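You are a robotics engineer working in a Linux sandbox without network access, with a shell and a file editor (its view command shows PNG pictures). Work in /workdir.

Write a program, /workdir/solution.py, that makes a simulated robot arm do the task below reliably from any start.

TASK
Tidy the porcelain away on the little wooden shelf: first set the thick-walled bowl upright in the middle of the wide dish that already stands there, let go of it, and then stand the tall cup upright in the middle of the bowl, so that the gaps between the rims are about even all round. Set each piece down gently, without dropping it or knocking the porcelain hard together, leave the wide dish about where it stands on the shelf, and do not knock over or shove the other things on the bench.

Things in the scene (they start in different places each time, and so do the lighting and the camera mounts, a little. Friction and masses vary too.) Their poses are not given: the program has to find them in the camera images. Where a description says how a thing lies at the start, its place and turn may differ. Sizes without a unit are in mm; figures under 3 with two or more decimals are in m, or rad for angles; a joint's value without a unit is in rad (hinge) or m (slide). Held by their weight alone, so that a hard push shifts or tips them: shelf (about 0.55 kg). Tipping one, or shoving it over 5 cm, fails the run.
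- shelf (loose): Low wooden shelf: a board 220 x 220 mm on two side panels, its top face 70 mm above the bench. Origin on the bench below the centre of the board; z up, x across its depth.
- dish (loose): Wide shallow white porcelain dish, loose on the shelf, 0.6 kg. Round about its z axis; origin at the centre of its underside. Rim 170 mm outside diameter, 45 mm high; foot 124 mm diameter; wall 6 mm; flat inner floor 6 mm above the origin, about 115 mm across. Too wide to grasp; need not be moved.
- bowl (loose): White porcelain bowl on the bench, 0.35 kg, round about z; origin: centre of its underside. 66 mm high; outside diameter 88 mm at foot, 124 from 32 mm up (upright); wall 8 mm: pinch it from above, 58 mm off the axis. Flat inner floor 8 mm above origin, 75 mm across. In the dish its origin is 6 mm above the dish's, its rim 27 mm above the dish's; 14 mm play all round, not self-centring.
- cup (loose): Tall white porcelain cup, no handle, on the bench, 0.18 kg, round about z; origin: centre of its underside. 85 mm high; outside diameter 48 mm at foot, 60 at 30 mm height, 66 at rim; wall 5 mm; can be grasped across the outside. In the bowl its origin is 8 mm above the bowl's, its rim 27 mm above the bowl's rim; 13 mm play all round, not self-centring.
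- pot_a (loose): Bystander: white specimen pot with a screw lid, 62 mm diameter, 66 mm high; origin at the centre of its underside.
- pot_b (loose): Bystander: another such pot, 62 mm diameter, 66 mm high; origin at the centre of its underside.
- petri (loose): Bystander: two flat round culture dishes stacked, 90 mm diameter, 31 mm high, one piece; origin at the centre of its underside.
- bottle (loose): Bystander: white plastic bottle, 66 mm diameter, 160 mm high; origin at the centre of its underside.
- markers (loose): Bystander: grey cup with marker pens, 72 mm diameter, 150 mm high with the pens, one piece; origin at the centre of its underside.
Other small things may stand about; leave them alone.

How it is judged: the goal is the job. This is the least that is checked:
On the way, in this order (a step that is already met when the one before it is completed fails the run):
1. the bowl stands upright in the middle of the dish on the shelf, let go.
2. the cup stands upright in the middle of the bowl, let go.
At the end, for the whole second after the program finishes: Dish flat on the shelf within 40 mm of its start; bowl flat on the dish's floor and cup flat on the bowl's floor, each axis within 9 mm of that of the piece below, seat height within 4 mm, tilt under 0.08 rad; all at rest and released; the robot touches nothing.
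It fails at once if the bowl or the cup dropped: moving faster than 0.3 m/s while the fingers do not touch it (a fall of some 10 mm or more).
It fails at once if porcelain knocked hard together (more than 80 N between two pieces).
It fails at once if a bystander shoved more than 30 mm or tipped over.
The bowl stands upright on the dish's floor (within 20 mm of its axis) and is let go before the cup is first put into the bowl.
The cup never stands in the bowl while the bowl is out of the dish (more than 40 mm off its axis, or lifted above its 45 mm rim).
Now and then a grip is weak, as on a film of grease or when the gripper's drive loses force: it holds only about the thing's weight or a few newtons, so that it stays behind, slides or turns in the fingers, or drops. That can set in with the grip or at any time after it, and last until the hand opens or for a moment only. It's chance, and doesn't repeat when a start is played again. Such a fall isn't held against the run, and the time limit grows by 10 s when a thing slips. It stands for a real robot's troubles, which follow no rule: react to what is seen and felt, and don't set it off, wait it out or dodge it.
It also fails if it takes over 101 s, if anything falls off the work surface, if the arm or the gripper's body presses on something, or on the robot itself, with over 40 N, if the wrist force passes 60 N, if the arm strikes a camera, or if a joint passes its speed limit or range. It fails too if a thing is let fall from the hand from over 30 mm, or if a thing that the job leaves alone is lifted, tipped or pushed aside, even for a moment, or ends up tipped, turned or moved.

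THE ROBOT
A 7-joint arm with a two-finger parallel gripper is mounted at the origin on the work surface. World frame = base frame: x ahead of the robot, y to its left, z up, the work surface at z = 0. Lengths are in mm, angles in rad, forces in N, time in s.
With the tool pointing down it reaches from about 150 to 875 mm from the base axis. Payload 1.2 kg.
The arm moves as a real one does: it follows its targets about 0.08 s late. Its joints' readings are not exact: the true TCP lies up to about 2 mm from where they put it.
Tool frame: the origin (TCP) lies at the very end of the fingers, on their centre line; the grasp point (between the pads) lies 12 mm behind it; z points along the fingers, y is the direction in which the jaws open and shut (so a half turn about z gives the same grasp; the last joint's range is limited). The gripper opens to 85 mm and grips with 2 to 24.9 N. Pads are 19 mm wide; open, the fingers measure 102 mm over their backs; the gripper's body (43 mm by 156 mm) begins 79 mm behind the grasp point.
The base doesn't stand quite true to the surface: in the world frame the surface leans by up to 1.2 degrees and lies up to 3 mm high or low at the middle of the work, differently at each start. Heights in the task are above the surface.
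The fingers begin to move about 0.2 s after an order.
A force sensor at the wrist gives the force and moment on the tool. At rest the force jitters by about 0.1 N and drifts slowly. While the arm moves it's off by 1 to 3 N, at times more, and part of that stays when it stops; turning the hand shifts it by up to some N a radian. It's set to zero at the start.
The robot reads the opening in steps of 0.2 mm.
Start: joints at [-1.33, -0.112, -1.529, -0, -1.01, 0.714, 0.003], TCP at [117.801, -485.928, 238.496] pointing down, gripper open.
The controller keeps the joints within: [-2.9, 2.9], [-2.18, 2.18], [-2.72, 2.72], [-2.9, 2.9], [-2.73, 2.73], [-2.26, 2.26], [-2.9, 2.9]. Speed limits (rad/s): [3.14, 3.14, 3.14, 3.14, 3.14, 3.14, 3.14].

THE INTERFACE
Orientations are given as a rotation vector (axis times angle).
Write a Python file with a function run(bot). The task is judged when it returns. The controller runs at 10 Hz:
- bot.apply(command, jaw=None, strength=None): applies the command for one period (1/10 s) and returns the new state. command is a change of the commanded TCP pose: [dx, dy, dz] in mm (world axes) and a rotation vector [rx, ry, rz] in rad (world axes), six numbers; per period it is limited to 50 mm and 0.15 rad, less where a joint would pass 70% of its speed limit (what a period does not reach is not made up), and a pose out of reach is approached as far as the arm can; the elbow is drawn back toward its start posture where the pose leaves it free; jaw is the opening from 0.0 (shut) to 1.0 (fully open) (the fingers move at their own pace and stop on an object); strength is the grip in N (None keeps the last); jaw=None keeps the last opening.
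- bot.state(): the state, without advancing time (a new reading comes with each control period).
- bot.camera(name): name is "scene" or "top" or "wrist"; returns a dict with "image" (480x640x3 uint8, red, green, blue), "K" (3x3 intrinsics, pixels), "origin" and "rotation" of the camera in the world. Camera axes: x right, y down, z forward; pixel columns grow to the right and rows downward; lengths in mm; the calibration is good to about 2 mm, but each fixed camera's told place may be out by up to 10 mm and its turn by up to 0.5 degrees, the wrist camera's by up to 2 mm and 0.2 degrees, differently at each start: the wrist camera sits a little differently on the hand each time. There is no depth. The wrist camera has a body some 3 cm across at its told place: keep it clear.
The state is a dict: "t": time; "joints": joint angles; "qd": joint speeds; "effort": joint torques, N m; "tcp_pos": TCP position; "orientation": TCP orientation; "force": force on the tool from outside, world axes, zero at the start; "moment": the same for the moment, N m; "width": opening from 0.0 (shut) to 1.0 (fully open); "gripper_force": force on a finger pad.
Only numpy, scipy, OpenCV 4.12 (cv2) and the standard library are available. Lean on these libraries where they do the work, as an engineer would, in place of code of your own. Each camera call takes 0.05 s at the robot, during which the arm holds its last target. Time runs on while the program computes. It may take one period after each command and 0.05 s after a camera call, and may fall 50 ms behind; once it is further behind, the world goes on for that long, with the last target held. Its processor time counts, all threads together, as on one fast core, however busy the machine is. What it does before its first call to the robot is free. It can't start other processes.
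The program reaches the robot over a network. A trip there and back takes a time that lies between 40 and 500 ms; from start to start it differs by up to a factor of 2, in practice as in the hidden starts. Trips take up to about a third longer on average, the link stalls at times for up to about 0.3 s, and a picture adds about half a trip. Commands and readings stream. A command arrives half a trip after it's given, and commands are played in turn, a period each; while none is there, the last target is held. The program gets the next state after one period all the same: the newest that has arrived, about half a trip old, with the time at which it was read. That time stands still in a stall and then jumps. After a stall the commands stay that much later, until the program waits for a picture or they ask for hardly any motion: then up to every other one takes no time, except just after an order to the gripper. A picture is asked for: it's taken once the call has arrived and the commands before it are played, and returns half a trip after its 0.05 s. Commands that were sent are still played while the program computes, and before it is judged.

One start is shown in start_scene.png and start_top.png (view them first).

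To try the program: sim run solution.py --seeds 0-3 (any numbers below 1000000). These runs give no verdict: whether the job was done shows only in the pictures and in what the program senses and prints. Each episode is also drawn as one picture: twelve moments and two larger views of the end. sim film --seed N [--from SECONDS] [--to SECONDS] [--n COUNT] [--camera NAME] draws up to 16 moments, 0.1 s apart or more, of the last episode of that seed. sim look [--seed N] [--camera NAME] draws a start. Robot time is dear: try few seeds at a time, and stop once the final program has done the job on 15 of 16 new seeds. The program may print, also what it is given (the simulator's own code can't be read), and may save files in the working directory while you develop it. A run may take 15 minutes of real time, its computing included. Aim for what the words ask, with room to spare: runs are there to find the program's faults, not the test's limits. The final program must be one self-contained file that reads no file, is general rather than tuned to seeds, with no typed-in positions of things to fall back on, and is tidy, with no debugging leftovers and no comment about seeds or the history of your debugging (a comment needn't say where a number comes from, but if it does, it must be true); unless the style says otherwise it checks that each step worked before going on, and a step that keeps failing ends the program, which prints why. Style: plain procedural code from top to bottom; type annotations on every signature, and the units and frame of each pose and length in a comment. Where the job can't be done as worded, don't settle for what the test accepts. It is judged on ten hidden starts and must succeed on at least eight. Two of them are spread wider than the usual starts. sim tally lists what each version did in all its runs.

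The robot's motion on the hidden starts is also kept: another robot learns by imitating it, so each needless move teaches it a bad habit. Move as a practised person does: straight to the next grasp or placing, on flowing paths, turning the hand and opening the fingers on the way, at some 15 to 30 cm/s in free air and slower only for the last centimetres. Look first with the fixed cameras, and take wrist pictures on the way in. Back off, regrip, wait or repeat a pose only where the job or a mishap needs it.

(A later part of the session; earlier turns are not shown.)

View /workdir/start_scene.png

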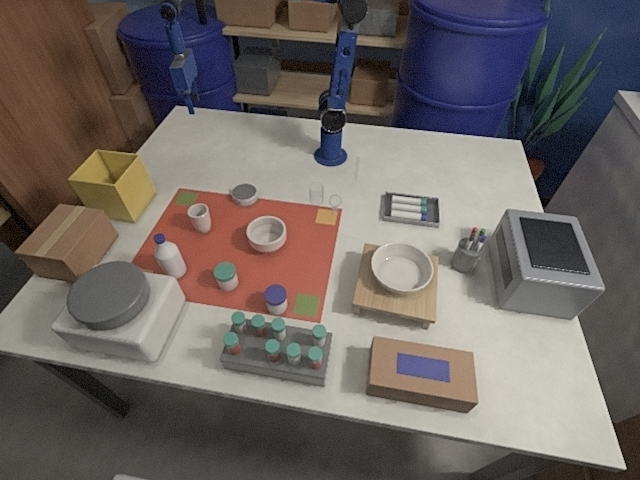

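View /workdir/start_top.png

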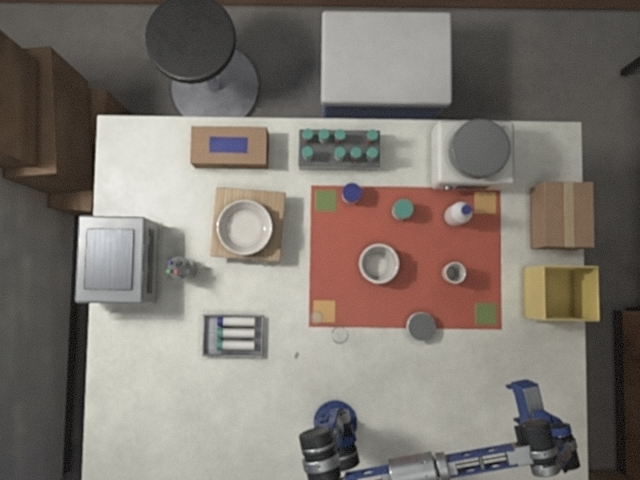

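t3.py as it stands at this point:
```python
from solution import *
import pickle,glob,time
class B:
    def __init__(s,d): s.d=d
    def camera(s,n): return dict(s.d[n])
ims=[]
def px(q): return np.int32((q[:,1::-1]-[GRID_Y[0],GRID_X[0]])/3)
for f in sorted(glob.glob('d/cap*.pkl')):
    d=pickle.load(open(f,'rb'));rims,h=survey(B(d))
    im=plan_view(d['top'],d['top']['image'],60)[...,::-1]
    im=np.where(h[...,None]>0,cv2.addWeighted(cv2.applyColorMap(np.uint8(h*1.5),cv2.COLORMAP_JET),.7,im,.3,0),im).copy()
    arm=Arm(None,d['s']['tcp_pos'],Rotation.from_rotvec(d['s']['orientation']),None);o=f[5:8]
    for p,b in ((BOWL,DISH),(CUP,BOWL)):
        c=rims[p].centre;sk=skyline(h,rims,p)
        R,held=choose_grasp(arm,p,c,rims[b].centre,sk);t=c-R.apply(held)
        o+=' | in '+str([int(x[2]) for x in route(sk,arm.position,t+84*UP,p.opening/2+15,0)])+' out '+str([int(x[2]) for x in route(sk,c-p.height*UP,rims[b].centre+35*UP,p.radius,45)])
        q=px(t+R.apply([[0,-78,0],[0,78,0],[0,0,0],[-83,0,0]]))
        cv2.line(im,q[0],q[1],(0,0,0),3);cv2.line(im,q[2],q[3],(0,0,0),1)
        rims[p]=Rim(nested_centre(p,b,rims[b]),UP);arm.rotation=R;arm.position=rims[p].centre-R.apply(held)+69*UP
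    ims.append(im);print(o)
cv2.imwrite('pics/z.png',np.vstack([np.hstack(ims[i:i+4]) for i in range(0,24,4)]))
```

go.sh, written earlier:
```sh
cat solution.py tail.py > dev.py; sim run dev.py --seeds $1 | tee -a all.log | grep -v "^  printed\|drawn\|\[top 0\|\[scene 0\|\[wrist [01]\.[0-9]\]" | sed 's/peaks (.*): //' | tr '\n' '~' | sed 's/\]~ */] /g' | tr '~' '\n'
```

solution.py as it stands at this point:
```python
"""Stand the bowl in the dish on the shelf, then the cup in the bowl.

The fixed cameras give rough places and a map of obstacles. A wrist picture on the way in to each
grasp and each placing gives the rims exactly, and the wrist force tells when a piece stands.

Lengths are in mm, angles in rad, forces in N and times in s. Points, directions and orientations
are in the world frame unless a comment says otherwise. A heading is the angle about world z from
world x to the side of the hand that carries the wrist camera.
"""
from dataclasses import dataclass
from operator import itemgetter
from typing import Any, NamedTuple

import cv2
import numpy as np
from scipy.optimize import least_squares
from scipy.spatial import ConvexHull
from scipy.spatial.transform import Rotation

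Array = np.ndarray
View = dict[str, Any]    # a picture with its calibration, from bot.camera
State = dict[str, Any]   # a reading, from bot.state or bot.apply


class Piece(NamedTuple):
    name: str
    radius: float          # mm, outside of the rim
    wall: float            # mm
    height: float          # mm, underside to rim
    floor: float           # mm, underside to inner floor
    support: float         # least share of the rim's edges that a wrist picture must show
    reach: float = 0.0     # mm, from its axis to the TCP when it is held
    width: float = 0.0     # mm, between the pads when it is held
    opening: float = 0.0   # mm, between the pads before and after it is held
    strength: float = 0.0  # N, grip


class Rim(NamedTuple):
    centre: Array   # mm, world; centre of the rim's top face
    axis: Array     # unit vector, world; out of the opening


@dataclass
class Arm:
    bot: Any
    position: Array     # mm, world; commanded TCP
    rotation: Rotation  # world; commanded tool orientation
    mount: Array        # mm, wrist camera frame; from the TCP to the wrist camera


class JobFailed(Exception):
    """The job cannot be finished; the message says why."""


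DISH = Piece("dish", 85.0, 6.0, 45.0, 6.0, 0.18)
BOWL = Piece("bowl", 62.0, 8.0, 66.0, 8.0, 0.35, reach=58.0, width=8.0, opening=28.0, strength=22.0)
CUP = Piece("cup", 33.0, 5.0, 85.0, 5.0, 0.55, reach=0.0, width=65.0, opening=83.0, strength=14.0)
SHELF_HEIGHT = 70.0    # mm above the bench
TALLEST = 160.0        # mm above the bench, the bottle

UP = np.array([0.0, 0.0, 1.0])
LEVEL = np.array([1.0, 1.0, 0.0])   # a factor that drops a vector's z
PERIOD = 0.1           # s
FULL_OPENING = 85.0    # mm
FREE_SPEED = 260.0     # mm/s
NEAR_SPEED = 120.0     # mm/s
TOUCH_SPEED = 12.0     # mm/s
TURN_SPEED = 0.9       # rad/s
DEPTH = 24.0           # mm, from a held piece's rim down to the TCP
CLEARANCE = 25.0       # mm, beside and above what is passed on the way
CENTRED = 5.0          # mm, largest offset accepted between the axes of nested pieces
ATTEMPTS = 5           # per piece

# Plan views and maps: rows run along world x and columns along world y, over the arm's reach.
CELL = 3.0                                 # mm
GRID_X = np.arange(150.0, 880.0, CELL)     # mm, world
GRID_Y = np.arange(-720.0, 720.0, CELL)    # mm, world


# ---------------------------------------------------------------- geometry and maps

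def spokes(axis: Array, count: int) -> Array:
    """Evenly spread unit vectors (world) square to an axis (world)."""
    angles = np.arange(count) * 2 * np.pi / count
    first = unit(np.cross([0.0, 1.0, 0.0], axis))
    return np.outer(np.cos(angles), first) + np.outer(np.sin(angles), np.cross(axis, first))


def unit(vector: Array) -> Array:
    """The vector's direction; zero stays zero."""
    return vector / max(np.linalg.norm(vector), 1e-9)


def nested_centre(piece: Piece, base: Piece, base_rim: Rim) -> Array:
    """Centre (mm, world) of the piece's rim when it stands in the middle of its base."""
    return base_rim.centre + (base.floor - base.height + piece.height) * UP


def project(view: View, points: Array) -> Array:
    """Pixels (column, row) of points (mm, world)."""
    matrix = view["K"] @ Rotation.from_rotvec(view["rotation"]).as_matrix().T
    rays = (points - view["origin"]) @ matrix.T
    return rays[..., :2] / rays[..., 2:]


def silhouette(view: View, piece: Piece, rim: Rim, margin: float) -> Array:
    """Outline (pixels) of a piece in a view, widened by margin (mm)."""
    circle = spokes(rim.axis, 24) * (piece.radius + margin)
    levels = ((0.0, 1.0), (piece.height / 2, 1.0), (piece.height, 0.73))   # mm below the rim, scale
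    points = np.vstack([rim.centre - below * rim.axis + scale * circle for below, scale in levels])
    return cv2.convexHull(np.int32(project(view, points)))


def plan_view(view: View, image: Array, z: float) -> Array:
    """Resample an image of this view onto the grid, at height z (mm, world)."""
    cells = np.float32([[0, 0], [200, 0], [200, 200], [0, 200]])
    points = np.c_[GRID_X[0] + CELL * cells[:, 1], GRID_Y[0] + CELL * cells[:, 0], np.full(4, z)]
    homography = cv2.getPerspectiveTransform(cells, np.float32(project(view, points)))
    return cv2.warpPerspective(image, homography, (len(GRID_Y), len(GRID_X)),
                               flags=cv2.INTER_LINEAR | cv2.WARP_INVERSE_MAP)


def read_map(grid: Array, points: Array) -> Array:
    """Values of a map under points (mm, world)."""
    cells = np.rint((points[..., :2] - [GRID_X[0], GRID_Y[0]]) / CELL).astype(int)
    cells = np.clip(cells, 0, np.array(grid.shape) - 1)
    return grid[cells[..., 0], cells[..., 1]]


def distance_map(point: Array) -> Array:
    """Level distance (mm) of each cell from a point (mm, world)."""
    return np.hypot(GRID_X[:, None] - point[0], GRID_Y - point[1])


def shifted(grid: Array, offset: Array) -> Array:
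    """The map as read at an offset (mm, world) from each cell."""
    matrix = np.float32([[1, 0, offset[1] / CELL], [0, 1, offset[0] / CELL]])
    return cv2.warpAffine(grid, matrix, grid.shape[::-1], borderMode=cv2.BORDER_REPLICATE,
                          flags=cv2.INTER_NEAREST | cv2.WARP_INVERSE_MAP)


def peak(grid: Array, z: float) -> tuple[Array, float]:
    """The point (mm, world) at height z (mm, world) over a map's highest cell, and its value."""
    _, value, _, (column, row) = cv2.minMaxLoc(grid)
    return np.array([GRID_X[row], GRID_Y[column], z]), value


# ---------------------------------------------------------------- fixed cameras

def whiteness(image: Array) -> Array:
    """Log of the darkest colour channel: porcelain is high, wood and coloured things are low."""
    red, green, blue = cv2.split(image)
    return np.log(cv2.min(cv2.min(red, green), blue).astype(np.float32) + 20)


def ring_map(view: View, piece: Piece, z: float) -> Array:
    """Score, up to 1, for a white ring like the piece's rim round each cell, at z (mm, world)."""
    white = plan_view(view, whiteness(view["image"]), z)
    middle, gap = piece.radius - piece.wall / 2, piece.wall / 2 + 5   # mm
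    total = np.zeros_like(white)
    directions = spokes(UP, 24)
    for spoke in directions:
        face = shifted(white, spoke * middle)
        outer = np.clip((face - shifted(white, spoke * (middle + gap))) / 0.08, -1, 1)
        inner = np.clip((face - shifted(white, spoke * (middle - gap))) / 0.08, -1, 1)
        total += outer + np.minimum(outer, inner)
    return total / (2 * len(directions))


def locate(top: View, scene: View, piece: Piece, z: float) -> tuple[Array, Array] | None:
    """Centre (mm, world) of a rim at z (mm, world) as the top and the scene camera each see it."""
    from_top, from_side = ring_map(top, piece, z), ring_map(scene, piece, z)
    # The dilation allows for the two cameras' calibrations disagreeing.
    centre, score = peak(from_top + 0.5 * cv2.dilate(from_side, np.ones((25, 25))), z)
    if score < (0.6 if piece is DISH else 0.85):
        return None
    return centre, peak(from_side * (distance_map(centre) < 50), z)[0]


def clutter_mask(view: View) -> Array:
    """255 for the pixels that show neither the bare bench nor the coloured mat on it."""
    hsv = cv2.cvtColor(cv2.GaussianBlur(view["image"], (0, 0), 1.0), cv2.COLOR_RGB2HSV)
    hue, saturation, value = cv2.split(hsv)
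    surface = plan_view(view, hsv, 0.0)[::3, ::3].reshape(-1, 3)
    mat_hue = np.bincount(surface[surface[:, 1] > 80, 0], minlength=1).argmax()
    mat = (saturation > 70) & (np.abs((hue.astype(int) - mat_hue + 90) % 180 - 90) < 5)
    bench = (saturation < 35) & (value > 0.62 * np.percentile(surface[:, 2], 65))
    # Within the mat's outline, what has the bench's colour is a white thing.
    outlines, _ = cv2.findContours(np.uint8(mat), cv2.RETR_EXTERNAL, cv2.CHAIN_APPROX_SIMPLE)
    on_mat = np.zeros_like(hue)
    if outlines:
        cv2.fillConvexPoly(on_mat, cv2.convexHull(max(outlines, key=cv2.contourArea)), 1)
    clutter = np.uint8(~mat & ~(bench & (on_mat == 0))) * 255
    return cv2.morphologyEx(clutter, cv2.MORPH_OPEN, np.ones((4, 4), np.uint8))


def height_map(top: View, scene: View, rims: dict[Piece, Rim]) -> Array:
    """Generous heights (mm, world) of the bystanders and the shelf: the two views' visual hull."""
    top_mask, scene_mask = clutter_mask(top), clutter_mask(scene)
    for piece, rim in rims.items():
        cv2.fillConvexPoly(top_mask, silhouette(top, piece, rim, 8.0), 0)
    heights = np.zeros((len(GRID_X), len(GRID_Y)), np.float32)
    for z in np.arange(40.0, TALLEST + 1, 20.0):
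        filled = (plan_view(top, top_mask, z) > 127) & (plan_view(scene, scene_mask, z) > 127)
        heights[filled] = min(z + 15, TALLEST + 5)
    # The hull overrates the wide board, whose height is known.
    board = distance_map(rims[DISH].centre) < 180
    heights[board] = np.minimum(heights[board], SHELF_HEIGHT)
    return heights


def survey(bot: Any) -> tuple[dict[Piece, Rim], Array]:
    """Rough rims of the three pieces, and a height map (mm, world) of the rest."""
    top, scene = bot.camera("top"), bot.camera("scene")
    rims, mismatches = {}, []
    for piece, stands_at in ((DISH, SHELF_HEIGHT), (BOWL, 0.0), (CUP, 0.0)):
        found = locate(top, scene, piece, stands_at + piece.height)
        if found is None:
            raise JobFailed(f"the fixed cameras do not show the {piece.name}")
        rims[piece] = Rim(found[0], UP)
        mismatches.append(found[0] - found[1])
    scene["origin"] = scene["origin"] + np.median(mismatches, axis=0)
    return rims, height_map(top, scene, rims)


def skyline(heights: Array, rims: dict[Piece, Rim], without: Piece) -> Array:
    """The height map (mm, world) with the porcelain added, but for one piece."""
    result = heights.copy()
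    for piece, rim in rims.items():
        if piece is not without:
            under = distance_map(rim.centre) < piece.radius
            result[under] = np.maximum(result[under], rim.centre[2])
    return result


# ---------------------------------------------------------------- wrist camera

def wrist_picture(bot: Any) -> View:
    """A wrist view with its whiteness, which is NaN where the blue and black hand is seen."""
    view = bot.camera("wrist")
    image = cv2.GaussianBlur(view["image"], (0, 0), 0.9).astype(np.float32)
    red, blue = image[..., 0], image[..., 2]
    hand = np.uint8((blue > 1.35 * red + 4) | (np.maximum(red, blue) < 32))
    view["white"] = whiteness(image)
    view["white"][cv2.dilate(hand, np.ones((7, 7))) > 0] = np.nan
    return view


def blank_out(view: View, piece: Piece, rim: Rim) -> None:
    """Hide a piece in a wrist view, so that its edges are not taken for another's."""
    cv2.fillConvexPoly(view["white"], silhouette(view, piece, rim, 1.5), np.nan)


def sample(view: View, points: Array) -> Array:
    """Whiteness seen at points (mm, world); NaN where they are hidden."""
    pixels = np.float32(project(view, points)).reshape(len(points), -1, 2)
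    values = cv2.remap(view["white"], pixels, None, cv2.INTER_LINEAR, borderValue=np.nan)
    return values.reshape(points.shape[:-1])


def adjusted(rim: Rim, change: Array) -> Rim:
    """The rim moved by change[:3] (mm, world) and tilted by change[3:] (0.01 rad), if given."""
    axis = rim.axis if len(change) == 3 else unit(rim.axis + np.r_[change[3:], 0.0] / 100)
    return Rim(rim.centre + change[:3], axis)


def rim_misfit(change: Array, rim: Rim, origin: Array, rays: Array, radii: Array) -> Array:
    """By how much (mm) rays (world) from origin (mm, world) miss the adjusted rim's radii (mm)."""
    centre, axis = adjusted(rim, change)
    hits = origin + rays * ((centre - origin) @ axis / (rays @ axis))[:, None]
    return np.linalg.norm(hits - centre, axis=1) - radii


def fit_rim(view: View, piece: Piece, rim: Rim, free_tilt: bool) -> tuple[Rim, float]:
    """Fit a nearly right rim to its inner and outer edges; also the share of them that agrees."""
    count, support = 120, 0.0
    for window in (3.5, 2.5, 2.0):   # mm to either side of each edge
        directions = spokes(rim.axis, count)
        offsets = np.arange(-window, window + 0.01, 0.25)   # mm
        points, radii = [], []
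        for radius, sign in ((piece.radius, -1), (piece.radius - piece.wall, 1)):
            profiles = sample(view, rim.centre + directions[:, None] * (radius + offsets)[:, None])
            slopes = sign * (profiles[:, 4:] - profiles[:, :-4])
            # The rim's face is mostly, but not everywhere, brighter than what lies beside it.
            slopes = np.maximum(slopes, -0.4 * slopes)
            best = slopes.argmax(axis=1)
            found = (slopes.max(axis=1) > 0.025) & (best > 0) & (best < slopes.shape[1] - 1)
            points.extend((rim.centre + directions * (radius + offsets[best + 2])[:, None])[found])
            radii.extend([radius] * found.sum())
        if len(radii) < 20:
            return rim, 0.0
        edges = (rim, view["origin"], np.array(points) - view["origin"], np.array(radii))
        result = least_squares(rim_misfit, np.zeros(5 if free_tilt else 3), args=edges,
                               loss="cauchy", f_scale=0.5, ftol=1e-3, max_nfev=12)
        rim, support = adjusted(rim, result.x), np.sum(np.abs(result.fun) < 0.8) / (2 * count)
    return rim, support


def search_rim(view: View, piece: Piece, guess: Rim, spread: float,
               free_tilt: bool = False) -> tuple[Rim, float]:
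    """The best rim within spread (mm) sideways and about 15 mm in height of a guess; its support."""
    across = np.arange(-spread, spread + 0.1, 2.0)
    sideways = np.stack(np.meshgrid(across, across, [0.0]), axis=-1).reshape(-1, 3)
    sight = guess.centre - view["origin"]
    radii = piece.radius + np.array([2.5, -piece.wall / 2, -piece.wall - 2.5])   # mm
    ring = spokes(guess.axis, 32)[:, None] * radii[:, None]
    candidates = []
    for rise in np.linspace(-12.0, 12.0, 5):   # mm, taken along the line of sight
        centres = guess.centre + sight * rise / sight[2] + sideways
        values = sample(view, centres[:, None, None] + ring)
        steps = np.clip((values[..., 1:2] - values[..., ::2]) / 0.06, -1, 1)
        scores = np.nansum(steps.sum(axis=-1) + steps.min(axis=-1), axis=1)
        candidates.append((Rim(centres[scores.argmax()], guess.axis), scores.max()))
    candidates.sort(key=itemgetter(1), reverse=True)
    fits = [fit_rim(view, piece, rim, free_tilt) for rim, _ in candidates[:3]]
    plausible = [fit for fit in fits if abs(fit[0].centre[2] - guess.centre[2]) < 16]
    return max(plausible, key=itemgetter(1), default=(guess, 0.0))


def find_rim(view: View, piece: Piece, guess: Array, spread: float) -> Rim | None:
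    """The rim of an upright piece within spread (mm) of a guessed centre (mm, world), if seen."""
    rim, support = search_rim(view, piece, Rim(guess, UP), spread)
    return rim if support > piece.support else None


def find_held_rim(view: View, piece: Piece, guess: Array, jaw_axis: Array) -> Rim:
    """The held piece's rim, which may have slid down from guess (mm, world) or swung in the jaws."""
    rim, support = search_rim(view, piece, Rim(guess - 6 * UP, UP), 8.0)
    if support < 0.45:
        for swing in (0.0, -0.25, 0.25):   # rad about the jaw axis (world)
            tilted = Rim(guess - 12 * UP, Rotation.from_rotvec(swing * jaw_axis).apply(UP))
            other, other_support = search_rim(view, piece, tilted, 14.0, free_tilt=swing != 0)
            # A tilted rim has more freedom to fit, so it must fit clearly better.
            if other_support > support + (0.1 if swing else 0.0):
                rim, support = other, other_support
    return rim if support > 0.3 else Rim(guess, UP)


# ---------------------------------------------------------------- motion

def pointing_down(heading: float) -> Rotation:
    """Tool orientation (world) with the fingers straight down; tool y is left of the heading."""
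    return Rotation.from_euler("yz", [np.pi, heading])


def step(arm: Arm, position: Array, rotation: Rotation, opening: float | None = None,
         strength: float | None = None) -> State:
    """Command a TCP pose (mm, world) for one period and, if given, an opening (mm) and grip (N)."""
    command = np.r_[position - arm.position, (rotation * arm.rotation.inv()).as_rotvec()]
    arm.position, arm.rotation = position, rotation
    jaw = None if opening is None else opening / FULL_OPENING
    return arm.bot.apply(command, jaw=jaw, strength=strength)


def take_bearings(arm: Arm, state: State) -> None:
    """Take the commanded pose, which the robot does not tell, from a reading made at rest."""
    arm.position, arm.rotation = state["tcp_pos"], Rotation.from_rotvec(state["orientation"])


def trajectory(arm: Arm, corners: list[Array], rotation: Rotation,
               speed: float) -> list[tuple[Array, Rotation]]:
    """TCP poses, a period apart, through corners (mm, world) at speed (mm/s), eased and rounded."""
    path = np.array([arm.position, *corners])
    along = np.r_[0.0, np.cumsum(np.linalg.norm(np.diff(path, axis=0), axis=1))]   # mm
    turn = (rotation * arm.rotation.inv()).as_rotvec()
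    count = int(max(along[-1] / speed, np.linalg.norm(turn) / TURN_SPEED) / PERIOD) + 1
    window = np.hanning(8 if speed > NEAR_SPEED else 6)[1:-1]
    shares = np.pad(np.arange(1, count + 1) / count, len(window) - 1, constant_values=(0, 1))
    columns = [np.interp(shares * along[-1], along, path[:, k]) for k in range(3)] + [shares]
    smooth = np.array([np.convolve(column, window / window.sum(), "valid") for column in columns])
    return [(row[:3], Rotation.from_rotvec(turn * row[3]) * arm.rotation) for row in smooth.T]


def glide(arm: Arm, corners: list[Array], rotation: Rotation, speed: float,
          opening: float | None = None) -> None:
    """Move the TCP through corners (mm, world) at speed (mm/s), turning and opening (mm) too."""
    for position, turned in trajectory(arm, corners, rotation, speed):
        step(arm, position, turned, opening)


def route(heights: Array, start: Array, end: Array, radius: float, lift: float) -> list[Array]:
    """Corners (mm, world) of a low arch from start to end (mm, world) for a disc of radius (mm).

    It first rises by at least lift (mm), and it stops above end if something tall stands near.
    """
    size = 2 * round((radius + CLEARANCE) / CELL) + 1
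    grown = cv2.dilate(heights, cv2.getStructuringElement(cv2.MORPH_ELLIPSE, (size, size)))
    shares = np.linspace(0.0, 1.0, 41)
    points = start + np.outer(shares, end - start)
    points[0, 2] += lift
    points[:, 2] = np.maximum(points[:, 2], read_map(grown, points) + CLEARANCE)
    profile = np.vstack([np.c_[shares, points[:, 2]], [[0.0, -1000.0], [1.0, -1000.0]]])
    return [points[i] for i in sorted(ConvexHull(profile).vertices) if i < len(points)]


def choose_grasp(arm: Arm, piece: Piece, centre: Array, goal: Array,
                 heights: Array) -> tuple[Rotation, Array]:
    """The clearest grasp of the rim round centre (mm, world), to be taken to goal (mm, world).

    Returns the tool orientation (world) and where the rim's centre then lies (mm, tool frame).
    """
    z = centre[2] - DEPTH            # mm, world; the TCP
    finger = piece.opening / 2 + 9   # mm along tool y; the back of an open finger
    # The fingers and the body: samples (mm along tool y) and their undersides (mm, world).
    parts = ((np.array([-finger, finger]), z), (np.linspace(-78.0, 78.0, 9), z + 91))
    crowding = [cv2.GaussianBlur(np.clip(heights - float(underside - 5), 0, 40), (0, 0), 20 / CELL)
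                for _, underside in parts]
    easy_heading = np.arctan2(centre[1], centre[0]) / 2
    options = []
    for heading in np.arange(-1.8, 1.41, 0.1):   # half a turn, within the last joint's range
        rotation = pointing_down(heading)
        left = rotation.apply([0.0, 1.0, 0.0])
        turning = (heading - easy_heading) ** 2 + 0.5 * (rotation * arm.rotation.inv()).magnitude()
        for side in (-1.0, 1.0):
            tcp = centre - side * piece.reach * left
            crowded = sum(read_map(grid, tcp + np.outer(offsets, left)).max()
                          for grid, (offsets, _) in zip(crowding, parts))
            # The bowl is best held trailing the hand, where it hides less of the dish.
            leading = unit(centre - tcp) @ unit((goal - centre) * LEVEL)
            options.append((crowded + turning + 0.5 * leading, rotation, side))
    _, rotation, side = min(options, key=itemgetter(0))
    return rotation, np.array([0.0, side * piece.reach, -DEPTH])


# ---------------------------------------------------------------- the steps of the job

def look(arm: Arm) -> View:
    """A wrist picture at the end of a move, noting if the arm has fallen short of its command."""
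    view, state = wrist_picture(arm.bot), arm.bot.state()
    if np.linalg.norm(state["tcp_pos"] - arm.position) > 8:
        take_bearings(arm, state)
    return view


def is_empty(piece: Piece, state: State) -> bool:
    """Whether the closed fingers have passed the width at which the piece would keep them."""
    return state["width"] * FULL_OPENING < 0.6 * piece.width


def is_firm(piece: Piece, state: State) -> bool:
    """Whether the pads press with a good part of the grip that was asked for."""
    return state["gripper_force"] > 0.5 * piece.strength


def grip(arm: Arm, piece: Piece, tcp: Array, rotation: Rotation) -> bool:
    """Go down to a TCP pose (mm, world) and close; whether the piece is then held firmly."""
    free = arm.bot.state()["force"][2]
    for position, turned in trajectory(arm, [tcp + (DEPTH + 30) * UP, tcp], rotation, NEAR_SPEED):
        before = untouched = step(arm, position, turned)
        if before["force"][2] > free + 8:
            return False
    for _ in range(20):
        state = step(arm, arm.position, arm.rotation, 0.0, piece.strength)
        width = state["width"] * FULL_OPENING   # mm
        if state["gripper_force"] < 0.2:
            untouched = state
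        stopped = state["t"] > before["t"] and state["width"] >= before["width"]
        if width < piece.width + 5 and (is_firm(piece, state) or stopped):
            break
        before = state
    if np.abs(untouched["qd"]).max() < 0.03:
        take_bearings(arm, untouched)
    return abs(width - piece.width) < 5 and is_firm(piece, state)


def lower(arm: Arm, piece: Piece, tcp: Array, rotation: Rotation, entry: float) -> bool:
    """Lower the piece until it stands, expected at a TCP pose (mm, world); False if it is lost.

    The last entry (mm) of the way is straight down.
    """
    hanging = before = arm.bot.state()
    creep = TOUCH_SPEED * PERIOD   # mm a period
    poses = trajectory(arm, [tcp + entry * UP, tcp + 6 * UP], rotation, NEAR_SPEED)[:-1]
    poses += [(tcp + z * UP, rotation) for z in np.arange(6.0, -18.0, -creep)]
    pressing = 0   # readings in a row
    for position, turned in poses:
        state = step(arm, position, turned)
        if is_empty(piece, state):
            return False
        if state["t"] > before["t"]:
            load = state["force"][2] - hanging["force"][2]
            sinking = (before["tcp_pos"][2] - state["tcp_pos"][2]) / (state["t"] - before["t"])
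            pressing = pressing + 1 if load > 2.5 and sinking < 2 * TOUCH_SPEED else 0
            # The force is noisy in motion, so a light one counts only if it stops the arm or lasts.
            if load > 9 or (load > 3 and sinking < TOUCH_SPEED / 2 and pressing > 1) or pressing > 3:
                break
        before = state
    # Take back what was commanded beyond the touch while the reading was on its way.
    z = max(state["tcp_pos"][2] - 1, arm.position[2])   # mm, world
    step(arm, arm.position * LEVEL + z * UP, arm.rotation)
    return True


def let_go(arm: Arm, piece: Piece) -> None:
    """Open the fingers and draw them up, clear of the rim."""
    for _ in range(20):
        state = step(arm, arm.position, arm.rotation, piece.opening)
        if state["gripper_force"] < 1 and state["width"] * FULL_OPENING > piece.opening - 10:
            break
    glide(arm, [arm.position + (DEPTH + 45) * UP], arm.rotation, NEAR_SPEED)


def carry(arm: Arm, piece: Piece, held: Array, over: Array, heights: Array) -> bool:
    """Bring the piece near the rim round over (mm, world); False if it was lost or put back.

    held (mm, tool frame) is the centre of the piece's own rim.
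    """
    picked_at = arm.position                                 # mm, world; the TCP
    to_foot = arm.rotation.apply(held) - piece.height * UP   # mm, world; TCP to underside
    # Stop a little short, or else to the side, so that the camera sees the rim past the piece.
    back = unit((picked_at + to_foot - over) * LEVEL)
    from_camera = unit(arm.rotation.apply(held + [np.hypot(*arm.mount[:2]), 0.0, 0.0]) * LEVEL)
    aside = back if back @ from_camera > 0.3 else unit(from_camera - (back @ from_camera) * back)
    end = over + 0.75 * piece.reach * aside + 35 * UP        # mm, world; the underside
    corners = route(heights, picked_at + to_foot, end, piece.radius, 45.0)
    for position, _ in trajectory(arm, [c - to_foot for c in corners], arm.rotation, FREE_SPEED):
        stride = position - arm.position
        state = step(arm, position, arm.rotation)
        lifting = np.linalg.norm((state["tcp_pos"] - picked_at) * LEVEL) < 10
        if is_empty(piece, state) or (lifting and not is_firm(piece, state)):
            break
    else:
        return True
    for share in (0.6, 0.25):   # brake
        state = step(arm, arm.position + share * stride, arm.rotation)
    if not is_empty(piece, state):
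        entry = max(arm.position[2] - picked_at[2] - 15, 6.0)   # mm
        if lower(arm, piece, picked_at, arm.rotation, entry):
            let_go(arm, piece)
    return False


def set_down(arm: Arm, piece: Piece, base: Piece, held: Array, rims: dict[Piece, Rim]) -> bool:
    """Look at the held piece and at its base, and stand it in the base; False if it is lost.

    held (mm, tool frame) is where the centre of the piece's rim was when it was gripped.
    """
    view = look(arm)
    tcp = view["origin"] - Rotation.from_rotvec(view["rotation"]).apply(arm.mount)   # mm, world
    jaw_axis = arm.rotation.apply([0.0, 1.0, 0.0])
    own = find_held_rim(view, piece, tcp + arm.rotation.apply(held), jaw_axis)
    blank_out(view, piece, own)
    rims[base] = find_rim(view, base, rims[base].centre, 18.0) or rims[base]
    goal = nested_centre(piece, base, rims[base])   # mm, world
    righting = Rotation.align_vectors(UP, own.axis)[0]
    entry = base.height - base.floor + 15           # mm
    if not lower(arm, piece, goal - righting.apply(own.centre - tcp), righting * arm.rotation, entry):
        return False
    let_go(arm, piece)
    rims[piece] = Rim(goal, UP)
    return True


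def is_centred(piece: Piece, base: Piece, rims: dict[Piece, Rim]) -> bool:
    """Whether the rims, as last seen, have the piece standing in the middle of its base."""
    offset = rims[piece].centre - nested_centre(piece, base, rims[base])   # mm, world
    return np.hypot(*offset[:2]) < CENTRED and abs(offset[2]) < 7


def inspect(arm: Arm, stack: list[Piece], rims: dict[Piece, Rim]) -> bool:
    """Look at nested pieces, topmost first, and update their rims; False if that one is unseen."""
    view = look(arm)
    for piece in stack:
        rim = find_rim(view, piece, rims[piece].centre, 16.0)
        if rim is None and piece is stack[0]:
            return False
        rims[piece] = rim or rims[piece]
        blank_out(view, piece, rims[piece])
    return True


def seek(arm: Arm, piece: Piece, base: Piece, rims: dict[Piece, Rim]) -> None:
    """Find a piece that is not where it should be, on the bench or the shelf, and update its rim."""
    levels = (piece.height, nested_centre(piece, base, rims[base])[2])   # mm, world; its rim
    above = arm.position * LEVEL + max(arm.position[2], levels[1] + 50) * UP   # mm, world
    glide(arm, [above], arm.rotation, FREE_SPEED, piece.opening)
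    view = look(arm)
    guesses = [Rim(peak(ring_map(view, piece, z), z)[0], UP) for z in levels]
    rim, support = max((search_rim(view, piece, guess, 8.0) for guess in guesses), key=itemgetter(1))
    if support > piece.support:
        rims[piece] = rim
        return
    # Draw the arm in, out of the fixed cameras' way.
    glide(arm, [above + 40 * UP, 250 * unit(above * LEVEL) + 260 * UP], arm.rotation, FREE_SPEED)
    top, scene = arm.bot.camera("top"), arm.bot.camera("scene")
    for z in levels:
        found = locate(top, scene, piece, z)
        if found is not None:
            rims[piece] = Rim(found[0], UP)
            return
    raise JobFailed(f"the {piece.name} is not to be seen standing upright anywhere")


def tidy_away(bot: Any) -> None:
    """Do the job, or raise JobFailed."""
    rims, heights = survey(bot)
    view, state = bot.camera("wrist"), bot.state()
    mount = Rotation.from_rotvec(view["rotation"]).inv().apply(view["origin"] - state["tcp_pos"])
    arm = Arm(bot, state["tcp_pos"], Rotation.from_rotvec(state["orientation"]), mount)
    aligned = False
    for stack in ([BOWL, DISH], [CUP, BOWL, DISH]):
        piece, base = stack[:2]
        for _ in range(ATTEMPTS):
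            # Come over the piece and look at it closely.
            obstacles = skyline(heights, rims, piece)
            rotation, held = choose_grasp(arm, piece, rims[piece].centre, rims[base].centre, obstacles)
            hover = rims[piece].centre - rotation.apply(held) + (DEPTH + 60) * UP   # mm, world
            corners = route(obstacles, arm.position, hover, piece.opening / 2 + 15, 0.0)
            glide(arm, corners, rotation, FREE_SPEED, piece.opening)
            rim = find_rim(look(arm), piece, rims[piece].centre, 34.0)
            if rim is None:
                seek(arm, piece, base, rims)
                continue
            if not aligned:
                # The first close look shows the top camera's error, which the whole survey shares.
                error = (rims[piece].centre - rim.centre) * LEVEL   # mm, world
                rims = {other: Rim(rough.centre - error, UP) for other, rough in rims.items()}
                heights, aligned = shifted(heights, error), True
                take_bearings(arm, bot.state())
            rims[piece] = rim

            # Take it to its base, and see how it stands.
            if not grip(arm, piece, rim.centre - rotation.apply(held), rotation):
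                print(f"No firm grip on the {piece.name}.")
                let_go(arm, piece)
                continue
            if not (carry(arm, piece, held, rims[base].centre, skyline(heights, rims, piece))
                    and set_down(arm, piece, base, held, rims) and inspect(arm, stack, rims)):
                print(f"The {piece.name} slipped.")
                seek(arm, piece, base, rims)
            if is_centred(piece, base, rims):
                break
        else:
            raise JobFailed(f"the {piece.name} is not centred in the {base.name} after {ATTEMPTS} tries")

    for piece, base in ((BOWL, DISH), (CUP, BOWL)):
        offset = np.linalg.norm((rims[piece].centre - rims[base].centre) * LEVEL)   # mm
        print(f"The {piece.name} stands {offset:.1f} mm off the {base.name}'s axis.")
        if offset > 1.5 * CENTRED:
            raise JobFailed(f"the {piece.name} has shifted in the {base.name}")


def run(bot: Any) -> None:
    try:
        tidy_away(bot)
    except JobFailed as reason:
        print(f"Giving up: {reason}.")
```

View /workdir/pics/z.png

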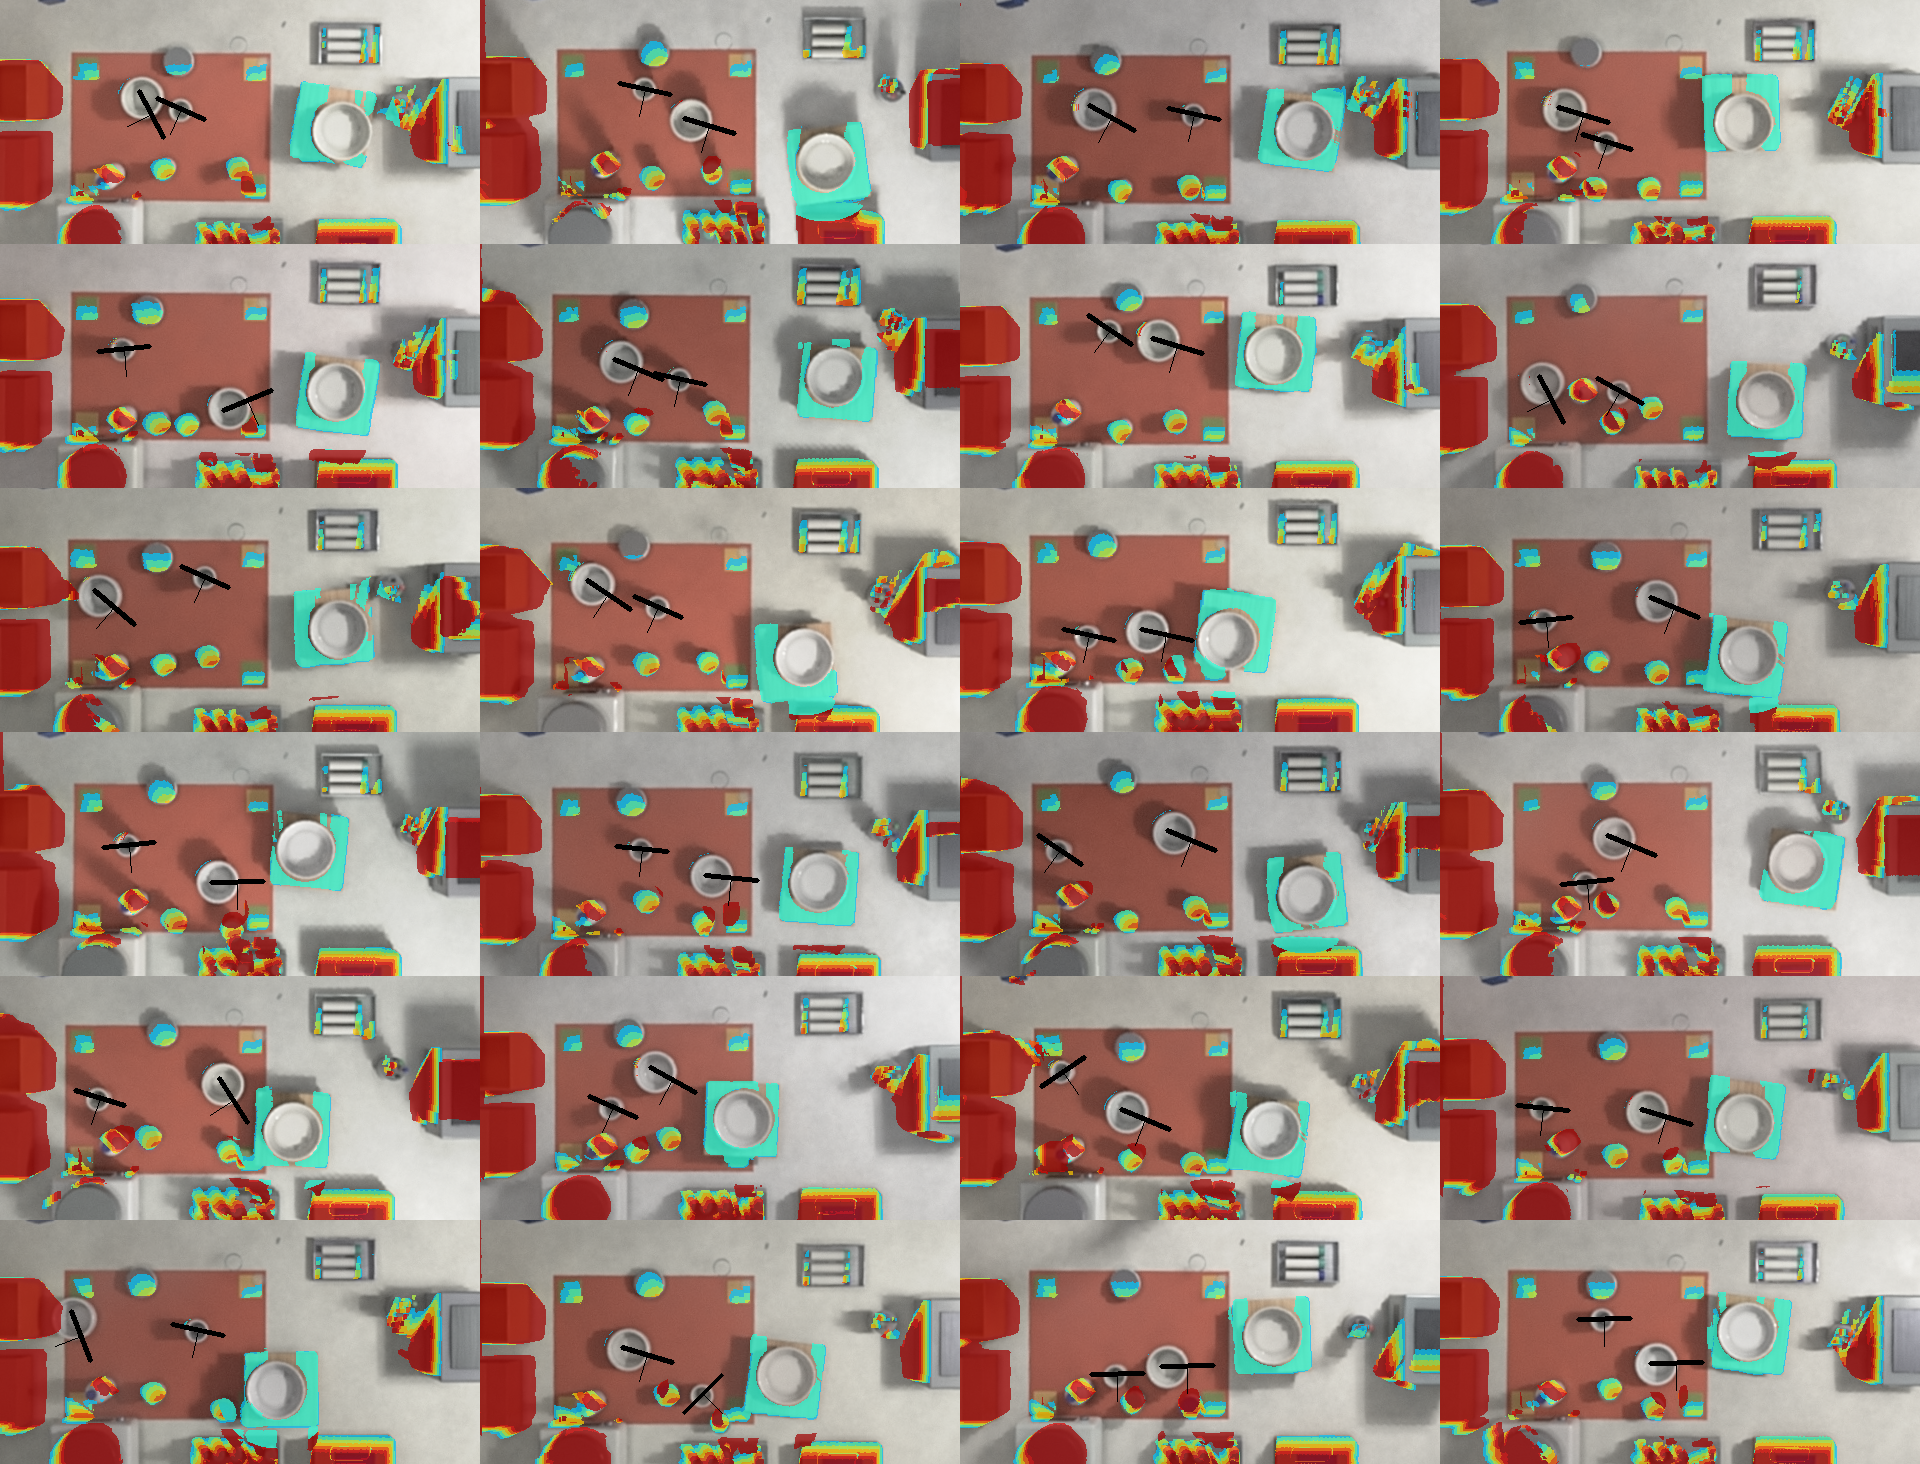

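```bash
cd /workdir; python3 - <<'E'
s=open('solution.py').read()
s=s.replace('''    clutter = np.uint8(~mat & ~(bench & (on_mat == 0))) * 255
    return cv2.morphologyEx(clutter, cv2.MORPH_OPEN, np.ones((4, 4), np.uint8))
''','''    return np.uint8(~mat & ~(bench & (on_mat == 0))) * 255
''').replace('''silhouette(top, piece, rim, 8.0), 0)
''','''silhouette(top, piece, rim, 12.0), 0)
    top_mask, scene_mask = (cv2.morphologyEx(mask, cv2.MORPH_OPEN, np.ones((5, 5), np.uint8))
                            for mask in (top_mask, scene_mask))
''')
open('solution.py','w').write(s)
E
python3 t3.py; echo 'FAULTS={386739:{1:(1,4,99),3:(9,2,99)},368976:{2:(27,0,3)},401997:{1:(8,4,99),3:(46,0,3)},391054:{1:(33,2,99)}}' > faults.py; sh go.sh 2-5 | cut -c1-330
```

```text
000 | in [233, 126] out [110, 140, 150] | in [187, 145] out [45, 167, 177]
001 | in [233, 126] out [45, 190, 190, 150] | in [187, 145] out [45, 167, 177]
002 | in [233, 126] out [45, 110, 140, 150] | in [187, 167, 145] out [45, 167, 177]
003 | in [236, 126] out [45, 110, 140, 150] | in [187, 145] out [45, 167, 177]
004 | in [233, 190] out [190, 190, 150] | in [187, 145] out [45, 167, 177]
005 | in [236, 126] out [45, 110, 140, 150] | in [187, 145] out [45, 167, 177]
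006 | in [236, 126] out [45, 120, 140, 150] | in [187, 145] out [45, 167, 177]
007 | in [233, 126] out [120, 190, 190, 150] | in [187, 190, 190] out [190, 190, 177]
008 | in [236, 126] out [190, 150] | in [187, 145] out [45, 167, 177]
009 | in [233, 126] out [100, 110, 140, 150] | in [187, 145] out [45, 167, 177]
010 | in [236, 126] out [190, 190, 150] | in [187, 190, 190, 145] out [45, 167, 177]
011 | in [233, 126] out [45, 140, 150] | in [187, 190, 190, 180, 145] out [45, 190, 190, 177]
012 | in [233, 126] out [45, 140, 150] | in [187, 145] out [45, 167, 177]
013 | in [233, 126] out [45, 190, 190, 150] | in [187, 145] out [45, 167, 177]
014 | in [233, 126] out [45, 140, 150] | in [187, 190, 190, 145] out [45, 167, 177]
015 | in [236, 126] out [45, 140, 150] | in [187, 190, 190] out [190, 190, 177]
016 | in [233, 126] out [45, 95, 140, 150] | in [187, 190, 190, 145] out [45, 190, 190, 177]
017 | in [233, 126] out [45, 140, 150] | in [187, 190, 190, 145] out [45, 120, 167, 177]
018 | in [233, 126] out [45, 140, 150] | in [187, 190] out [140, 177]
019 | in [233, 126] out [45, 140, 150] | in [187, 190, 190, 145] out [45, 167, 177]
020 | in [233, 190, 126] out [190, 190, 150] | in [187, 167, 145] out [45, 167, 177]
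021 | in [233, 126] out [45, 190, 190, 150] | in [187, 190, 190] out [45, 190, 190, 177]
022 | in [233, 126] out [45, 190, 190, 150] | in [187, 190, 190] out [45, 190, 190, 177]
023 | in [233, 126] out [45, 140, 150] | in [187, 145] out [45, 167, 177]
seed 2: ran (44.87 s, 1.08 s of it while the program computed)
  {'wrist_N': 14.7, 'joint_speed': 0.56}
    
      grasp heading -0.5 -58.0
    [wrist 3.5] bowl [ 465.9 -320.7   59.2] [-11.1  -5.7  -6.8] 0.76;INJECT (1, 4, 99) 4.8
    No firm grip on the bowl.
    
      grasp heading -0.5 -58.0
    [wrist 7.7] bowl [ 465.9 -320.7   59.2] [ 0.1 -0.  -0. ] 0.79;[wrist 12.8] bowl [533.2 263.8 222.5] [13.2  2.9 11.5] 0.26;  bowl [532.4 263.7 218.6] [12.4  2.8 13.6] 0.23;  bowl [526.8 260.2 213.4] [ 6.8 -0.7  8.4] 0.33 [-0.19  0.13  0.97];  bowl [534.9 259.2 218.5] [14.9 -1.7 13.5] 0.24 [ 0.21 -0.12  0.97];  dish [521.9 303
      touch True [ 0.4  0.4 -1.9] Fz 6.2 w 9.0 g 24.1
    [wrist 17.0] bowl [518.2 306.3 143.3] [-3.8  2.9 -2.3] 0.73;  dish [522.2 303.1 114.8] [ 0.3 -0.3 -3.8] 0.51;
      grasp heading 0.2 58.0
    [wrist 18.7] bowl [516.9 306.5 143. ] [-1.3  0.2 -0.3] 0.62;INJECT (9, 2, 99) 20.7
    
      touch True [1.  0.2 5.9] Fz 4.3 w 8.1 g 2.0
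    The bowl slipped.
    [wrist 24.8] bowl [289.4 325.3  60. ] [-10.6   1.3  -6. ] 0.00;  bowl [512.4 305.1 142.9] [ 2.4 -0.9  1. ] 0.61;
      grasp heading 0.2 58.0
    [wrist 25.8] bowl [512.4 305.1 142.8] [-0.  -0.  -0.1] 0.58;[wrist 28.8] bowl [479.7 315.9 217.1] [-1.4  0.   4.2] 0.46;  dish [521.5 303.5 114.3] [-0.7  0.4 -0.5] 0.42;
      touch True [ 0.2  0.2 -0.5] Fz 7.7 w 7.9 g 22.0
    [wrist 33.1] bowl [522.4 303.1 143.2] [ 0.9 -0.4  1.9] 0.56;  dish [521.  303.4 114.1] [-0.5 -0.1 -0.3] 0.42;
      grasp heading 0.2 -0.0
    [wrist 35.1] cup [479.7 -22.7  80.3] [-1.2  1.  -4.7] 0.95;[wrist 39.4] cup [520.8 303.3 263.8] [0.1 0.6 6.4] 0.71;  bowl [522.9 302.3 142.7] [ 0.5 -0.7 -0.5] 0.55;
      touch True [-0.4  0.2 -0.7] Fz 8.3 w 64.8 g 13.8
    [wrist 43.4] cup [522.1 302.1 168.3] [-0.8 -0.2 -1.5] 0.90;  bowl [522.9 302.5 142.9] [-0.   0.1  0.1] 0.78;  dish [521.7 302.7 113.9] [ 0.7 -0.6 -0.2] 0.54;The bowl stands 1.2 mm off the dish's axis.
    The cup stands 0.8 mm off the bowl's axis.
    log 386739
seed 3: ran (33.14 s, 0.85 s of it while the program computed)
  {'wrist_N': 12.68, 'joint_speed': 0.2}
    
      grasp heading -0.3 -58.0
    [wrist 3.7] bowl [ 479.4 -337.4   59.3] [ 2.4  7.6 -6.7] 0.76;[wrist 8.8] bowl [511.  154.  214.5] [ 0.1 -0.4  3.2] 0.55;  dish [513.3 196.2 110.1] [-2.1 -0.4 -4.9] 0.29;
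      touch True [ 0.2  0.3 -1.2] Fz 6.4 w 9.9 g 21.1
    [wrist 14.6] bowl [513.9 198.5 138.6] [0.6 2.3 1.5] 0.75;  dish [514.1 196.8 110.7] [0.8 0.6 0.6] 0.47;
      grasp heading -0.3 -0.0
    [wrist 17.4] cup [ 575.3 -209.7   80.4] [-3.1  1.7 -4.6] 0.93;INJECT (27, 0, 3) 21.1
    [wrist 22.0] cup [527.1 194.8 264.9] [14.3 -5.2 10.4] 0.30;  cup [515.8 192.7 254.2] [ 3.  -7.4  5.7] 0.28;  cup [531.  184.3 264.1] [ 18.2 -15.7  15.6] 0.32 [-0.24  0.07  0.97];  cup [524.9 192.1 261.6] [12.2 -8.  13.1] 0.29 [0.08 0.16 0.98];  bowl [517.2 199.  139.3] [3.3 0.6 0.7] 0.47;
      touch False [-3.2 -1.1 92.3] Fz -0.1 w 30.0 g 0.0
    The cup slipped.
    [wrist 23.3] cup [410.5 123.3  76.4] [-3.5 -5.7 -8.6] 0.20;  cup [501.9 207.  164.9] [-2.1 -0.  -1.4] 0.85;
      grasp heading -0.3 -0.0
    [wrist 24.4] cup [502.2 206.9 165.2] [ 0.4 -0.1  0.3] 0.88;[wrist 27.4] cup [516.7 200.5 260.4] [0.4 1.2 6.6] 0.59;  bowl [516.4 199.4 139. ] [-0.8  0.4 -0.3] 0.47;
      touch True [-0.1 -0.1 -0.1] Fz 7.5 w 66.1 g 13.8
    [wrist 31.6] cup [516.1 198.7 165.4] [-0.3 -0.7 -0.6] 0.87;  bowl [516.4 199.5 138.9] [ 0.   0.1 -0. ] 0.76;  dish [514.2 197.7 110. ] [ 0.1  0.9 -0.7] 0.54;The bowl stands 2.9 mm off the dish's axis.
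    The cup stands 0.8 mm off the bowl's axis.
    log 368976
seed 4: ran (40.51 s, 0.77 s of it while the program computed)
  {'wrist_N': 11.08, 'joint_speed': 0.46}
    
      grasp heading 0.3 -58.0
    [wrist 4.9] bowl [652.7 -31.7  66.1] [10.7 -1.7  0.1] 0.87;INJECT (8, 4, 99) 7.3
    
      touch True [1.1 0.4 2.8] Fz 5.3 w 8.1 g 4.0
    The bowl slipped.
    [wrist 11.9] bowl [649.8 -30.9  66.3] [-1.2 -0.9  0.3] 0.83;  bowl [537.1  18.2 129.3] [-11.9   3.2 -12.7] 0.12;
      grasp heading 0.3 -58.0
    [wrist 13.0] bowl [649.8 -30.8  66.3] [0.  0.1 0. ] 0.81;[wrist 18.0] bowl [605.1 243.8 215.6] [0.4 2.3 4.7] 0.53;  dish [593.7 282.  112.6] [-5.1 -1.3 -2.4] 0.33;
      touch True [0.1 0.  0.8] Fz 5.5 w 7.9 g 22.0
    [wrist 22.1] bowl [593.5 281.7 141.3] [-0.2 -0.3  1.7] 0.80;  dish [594.4 282.1 111.8] [ 0.7  0.1 -0.9] 0.45;
      grasp heading -0.1 -0.0
    [wrist 25.7] cup [ 477.3 -351.7   88.2] [ 1.6 -2.   3.2] 0.97;[wrist 31.2] cup [592.1 283.9 262.6] [0.7 0.8 6.3] 0.68;  bowl [593.  280.5 140.2] [-0.5 -1.1 -1.1] 0.54;INJECT (46, 0, 3) 31.8
    
      touch True [2.1 2.  9.4] Fz 8.3 w 68.3 g 12.4
    [wrist 34.7] cup [598.9 294.3 175. ] [ 6.  13.7  7.8] 0.33;The cup slipped.
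    [wrist 35.7] cup [478.8 534.7  72.3] [-10.2  12.7 -12.7] 0.15;  cup [596.  298.1 164.6] [-1.   1.1 -2.6] 0.32;[top 38.6] [scene 39.0] Giving up: the cup is not to be seen standing upright anywhere.
    log 401997
seed 5: ran (31.95 s, 0.91 s of it while the program computed)
  {'wrist_N': 11.05, 'joint_speed': 0.55}
    
      grasp heading -0.4 -58.0
    [wrist 3.5] bowl [ 509.4 -301.6   57.5] [ 5.4 -4.6 -8.5] 0.82;INJECT (33, 2, 99) 7.9
    [wrist 8.7] bowl [558.3 292.  222.5] [10.6 -2.3  9.9] 0.18;  bowl [557.7 291.1 203.6] [10.  -3.2 -3. ] 0.16;  bowl [567.3 300.2 214.8] [19.6  5.9  8.1] 0.25 [-0.19  0.15  0.97];  bowl [558.8 288.  213.3] [11.1 -6.3  6.7] 0.20 [0.19 0.04 0.98];  dish [542.2 336.6 115.2] [-9.2  2.2  0.2] 0.25;
      touch False [  3.3 -26.2  62.1] Fz -0.5 w 2.6 g 0.1
    The bowl slipped.
    [wrist 10.3] bowl [549.2 330.9  72.2] [3.2 0.9 6.2] 0.17;  bowl [553.8 331.7 143.7] [-1.2 -1.3  1.5] 0.78;
      grasp heading 0.2 -58.0
    [wrist 11.9] bowl [553.9 332.7 143.1] [ 0.1  1.  -0.6] 0.78;[wrist 15.0] bowl [536.3 297.6 218.1] [6.8 2.3 6.9] 0.62;  dish [544.  337.3 115. ] [ 1.8  0.7 -0.2] 0.41;
      touch True [0.3 0.3 1.8] Fz 8.2 w 7.9 g 22.0
    [wrist 19.0] bowl [544.3 336.8 143.2] [ 0.3 -0.5  1.2] 0.81;  dish [544.8 337.5 114.1] [ 0.8  0.1 -0.9] 0.51;
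      grasp heading 0.1 -0.0
    [wrist 21.9] cup [ 558.9 -122.2   79. ] [-1.5  2.4 -6. ] 0.98;[wrist 26.5] cup [543.1 337.5 263. ] [0.1 0.2 5.2] 0.75;  bowl [543.9 336.5 143.3] [-0.4 -0.3  0.1] 0.56;
      touch True [ 0.1  0.2 -0.4] Fz 9.3 w 65.3 g 13.8
    [wrist 30.5] cup [543.9 336.5 170.1] [ 0.1  0.  -0.2] 0.98;  bowl [543.8 336.5 143.7] [-0.1  0.   0.4] 0.88;  dish [543.7 337.1 115. ] [-1.1 -0.4  0.8] 0.54;The bowl stands 0.6 mm off the dish's axis.
    The cup stands 0.1 mm off the bowl's axis.
    log 391054
4 run
```

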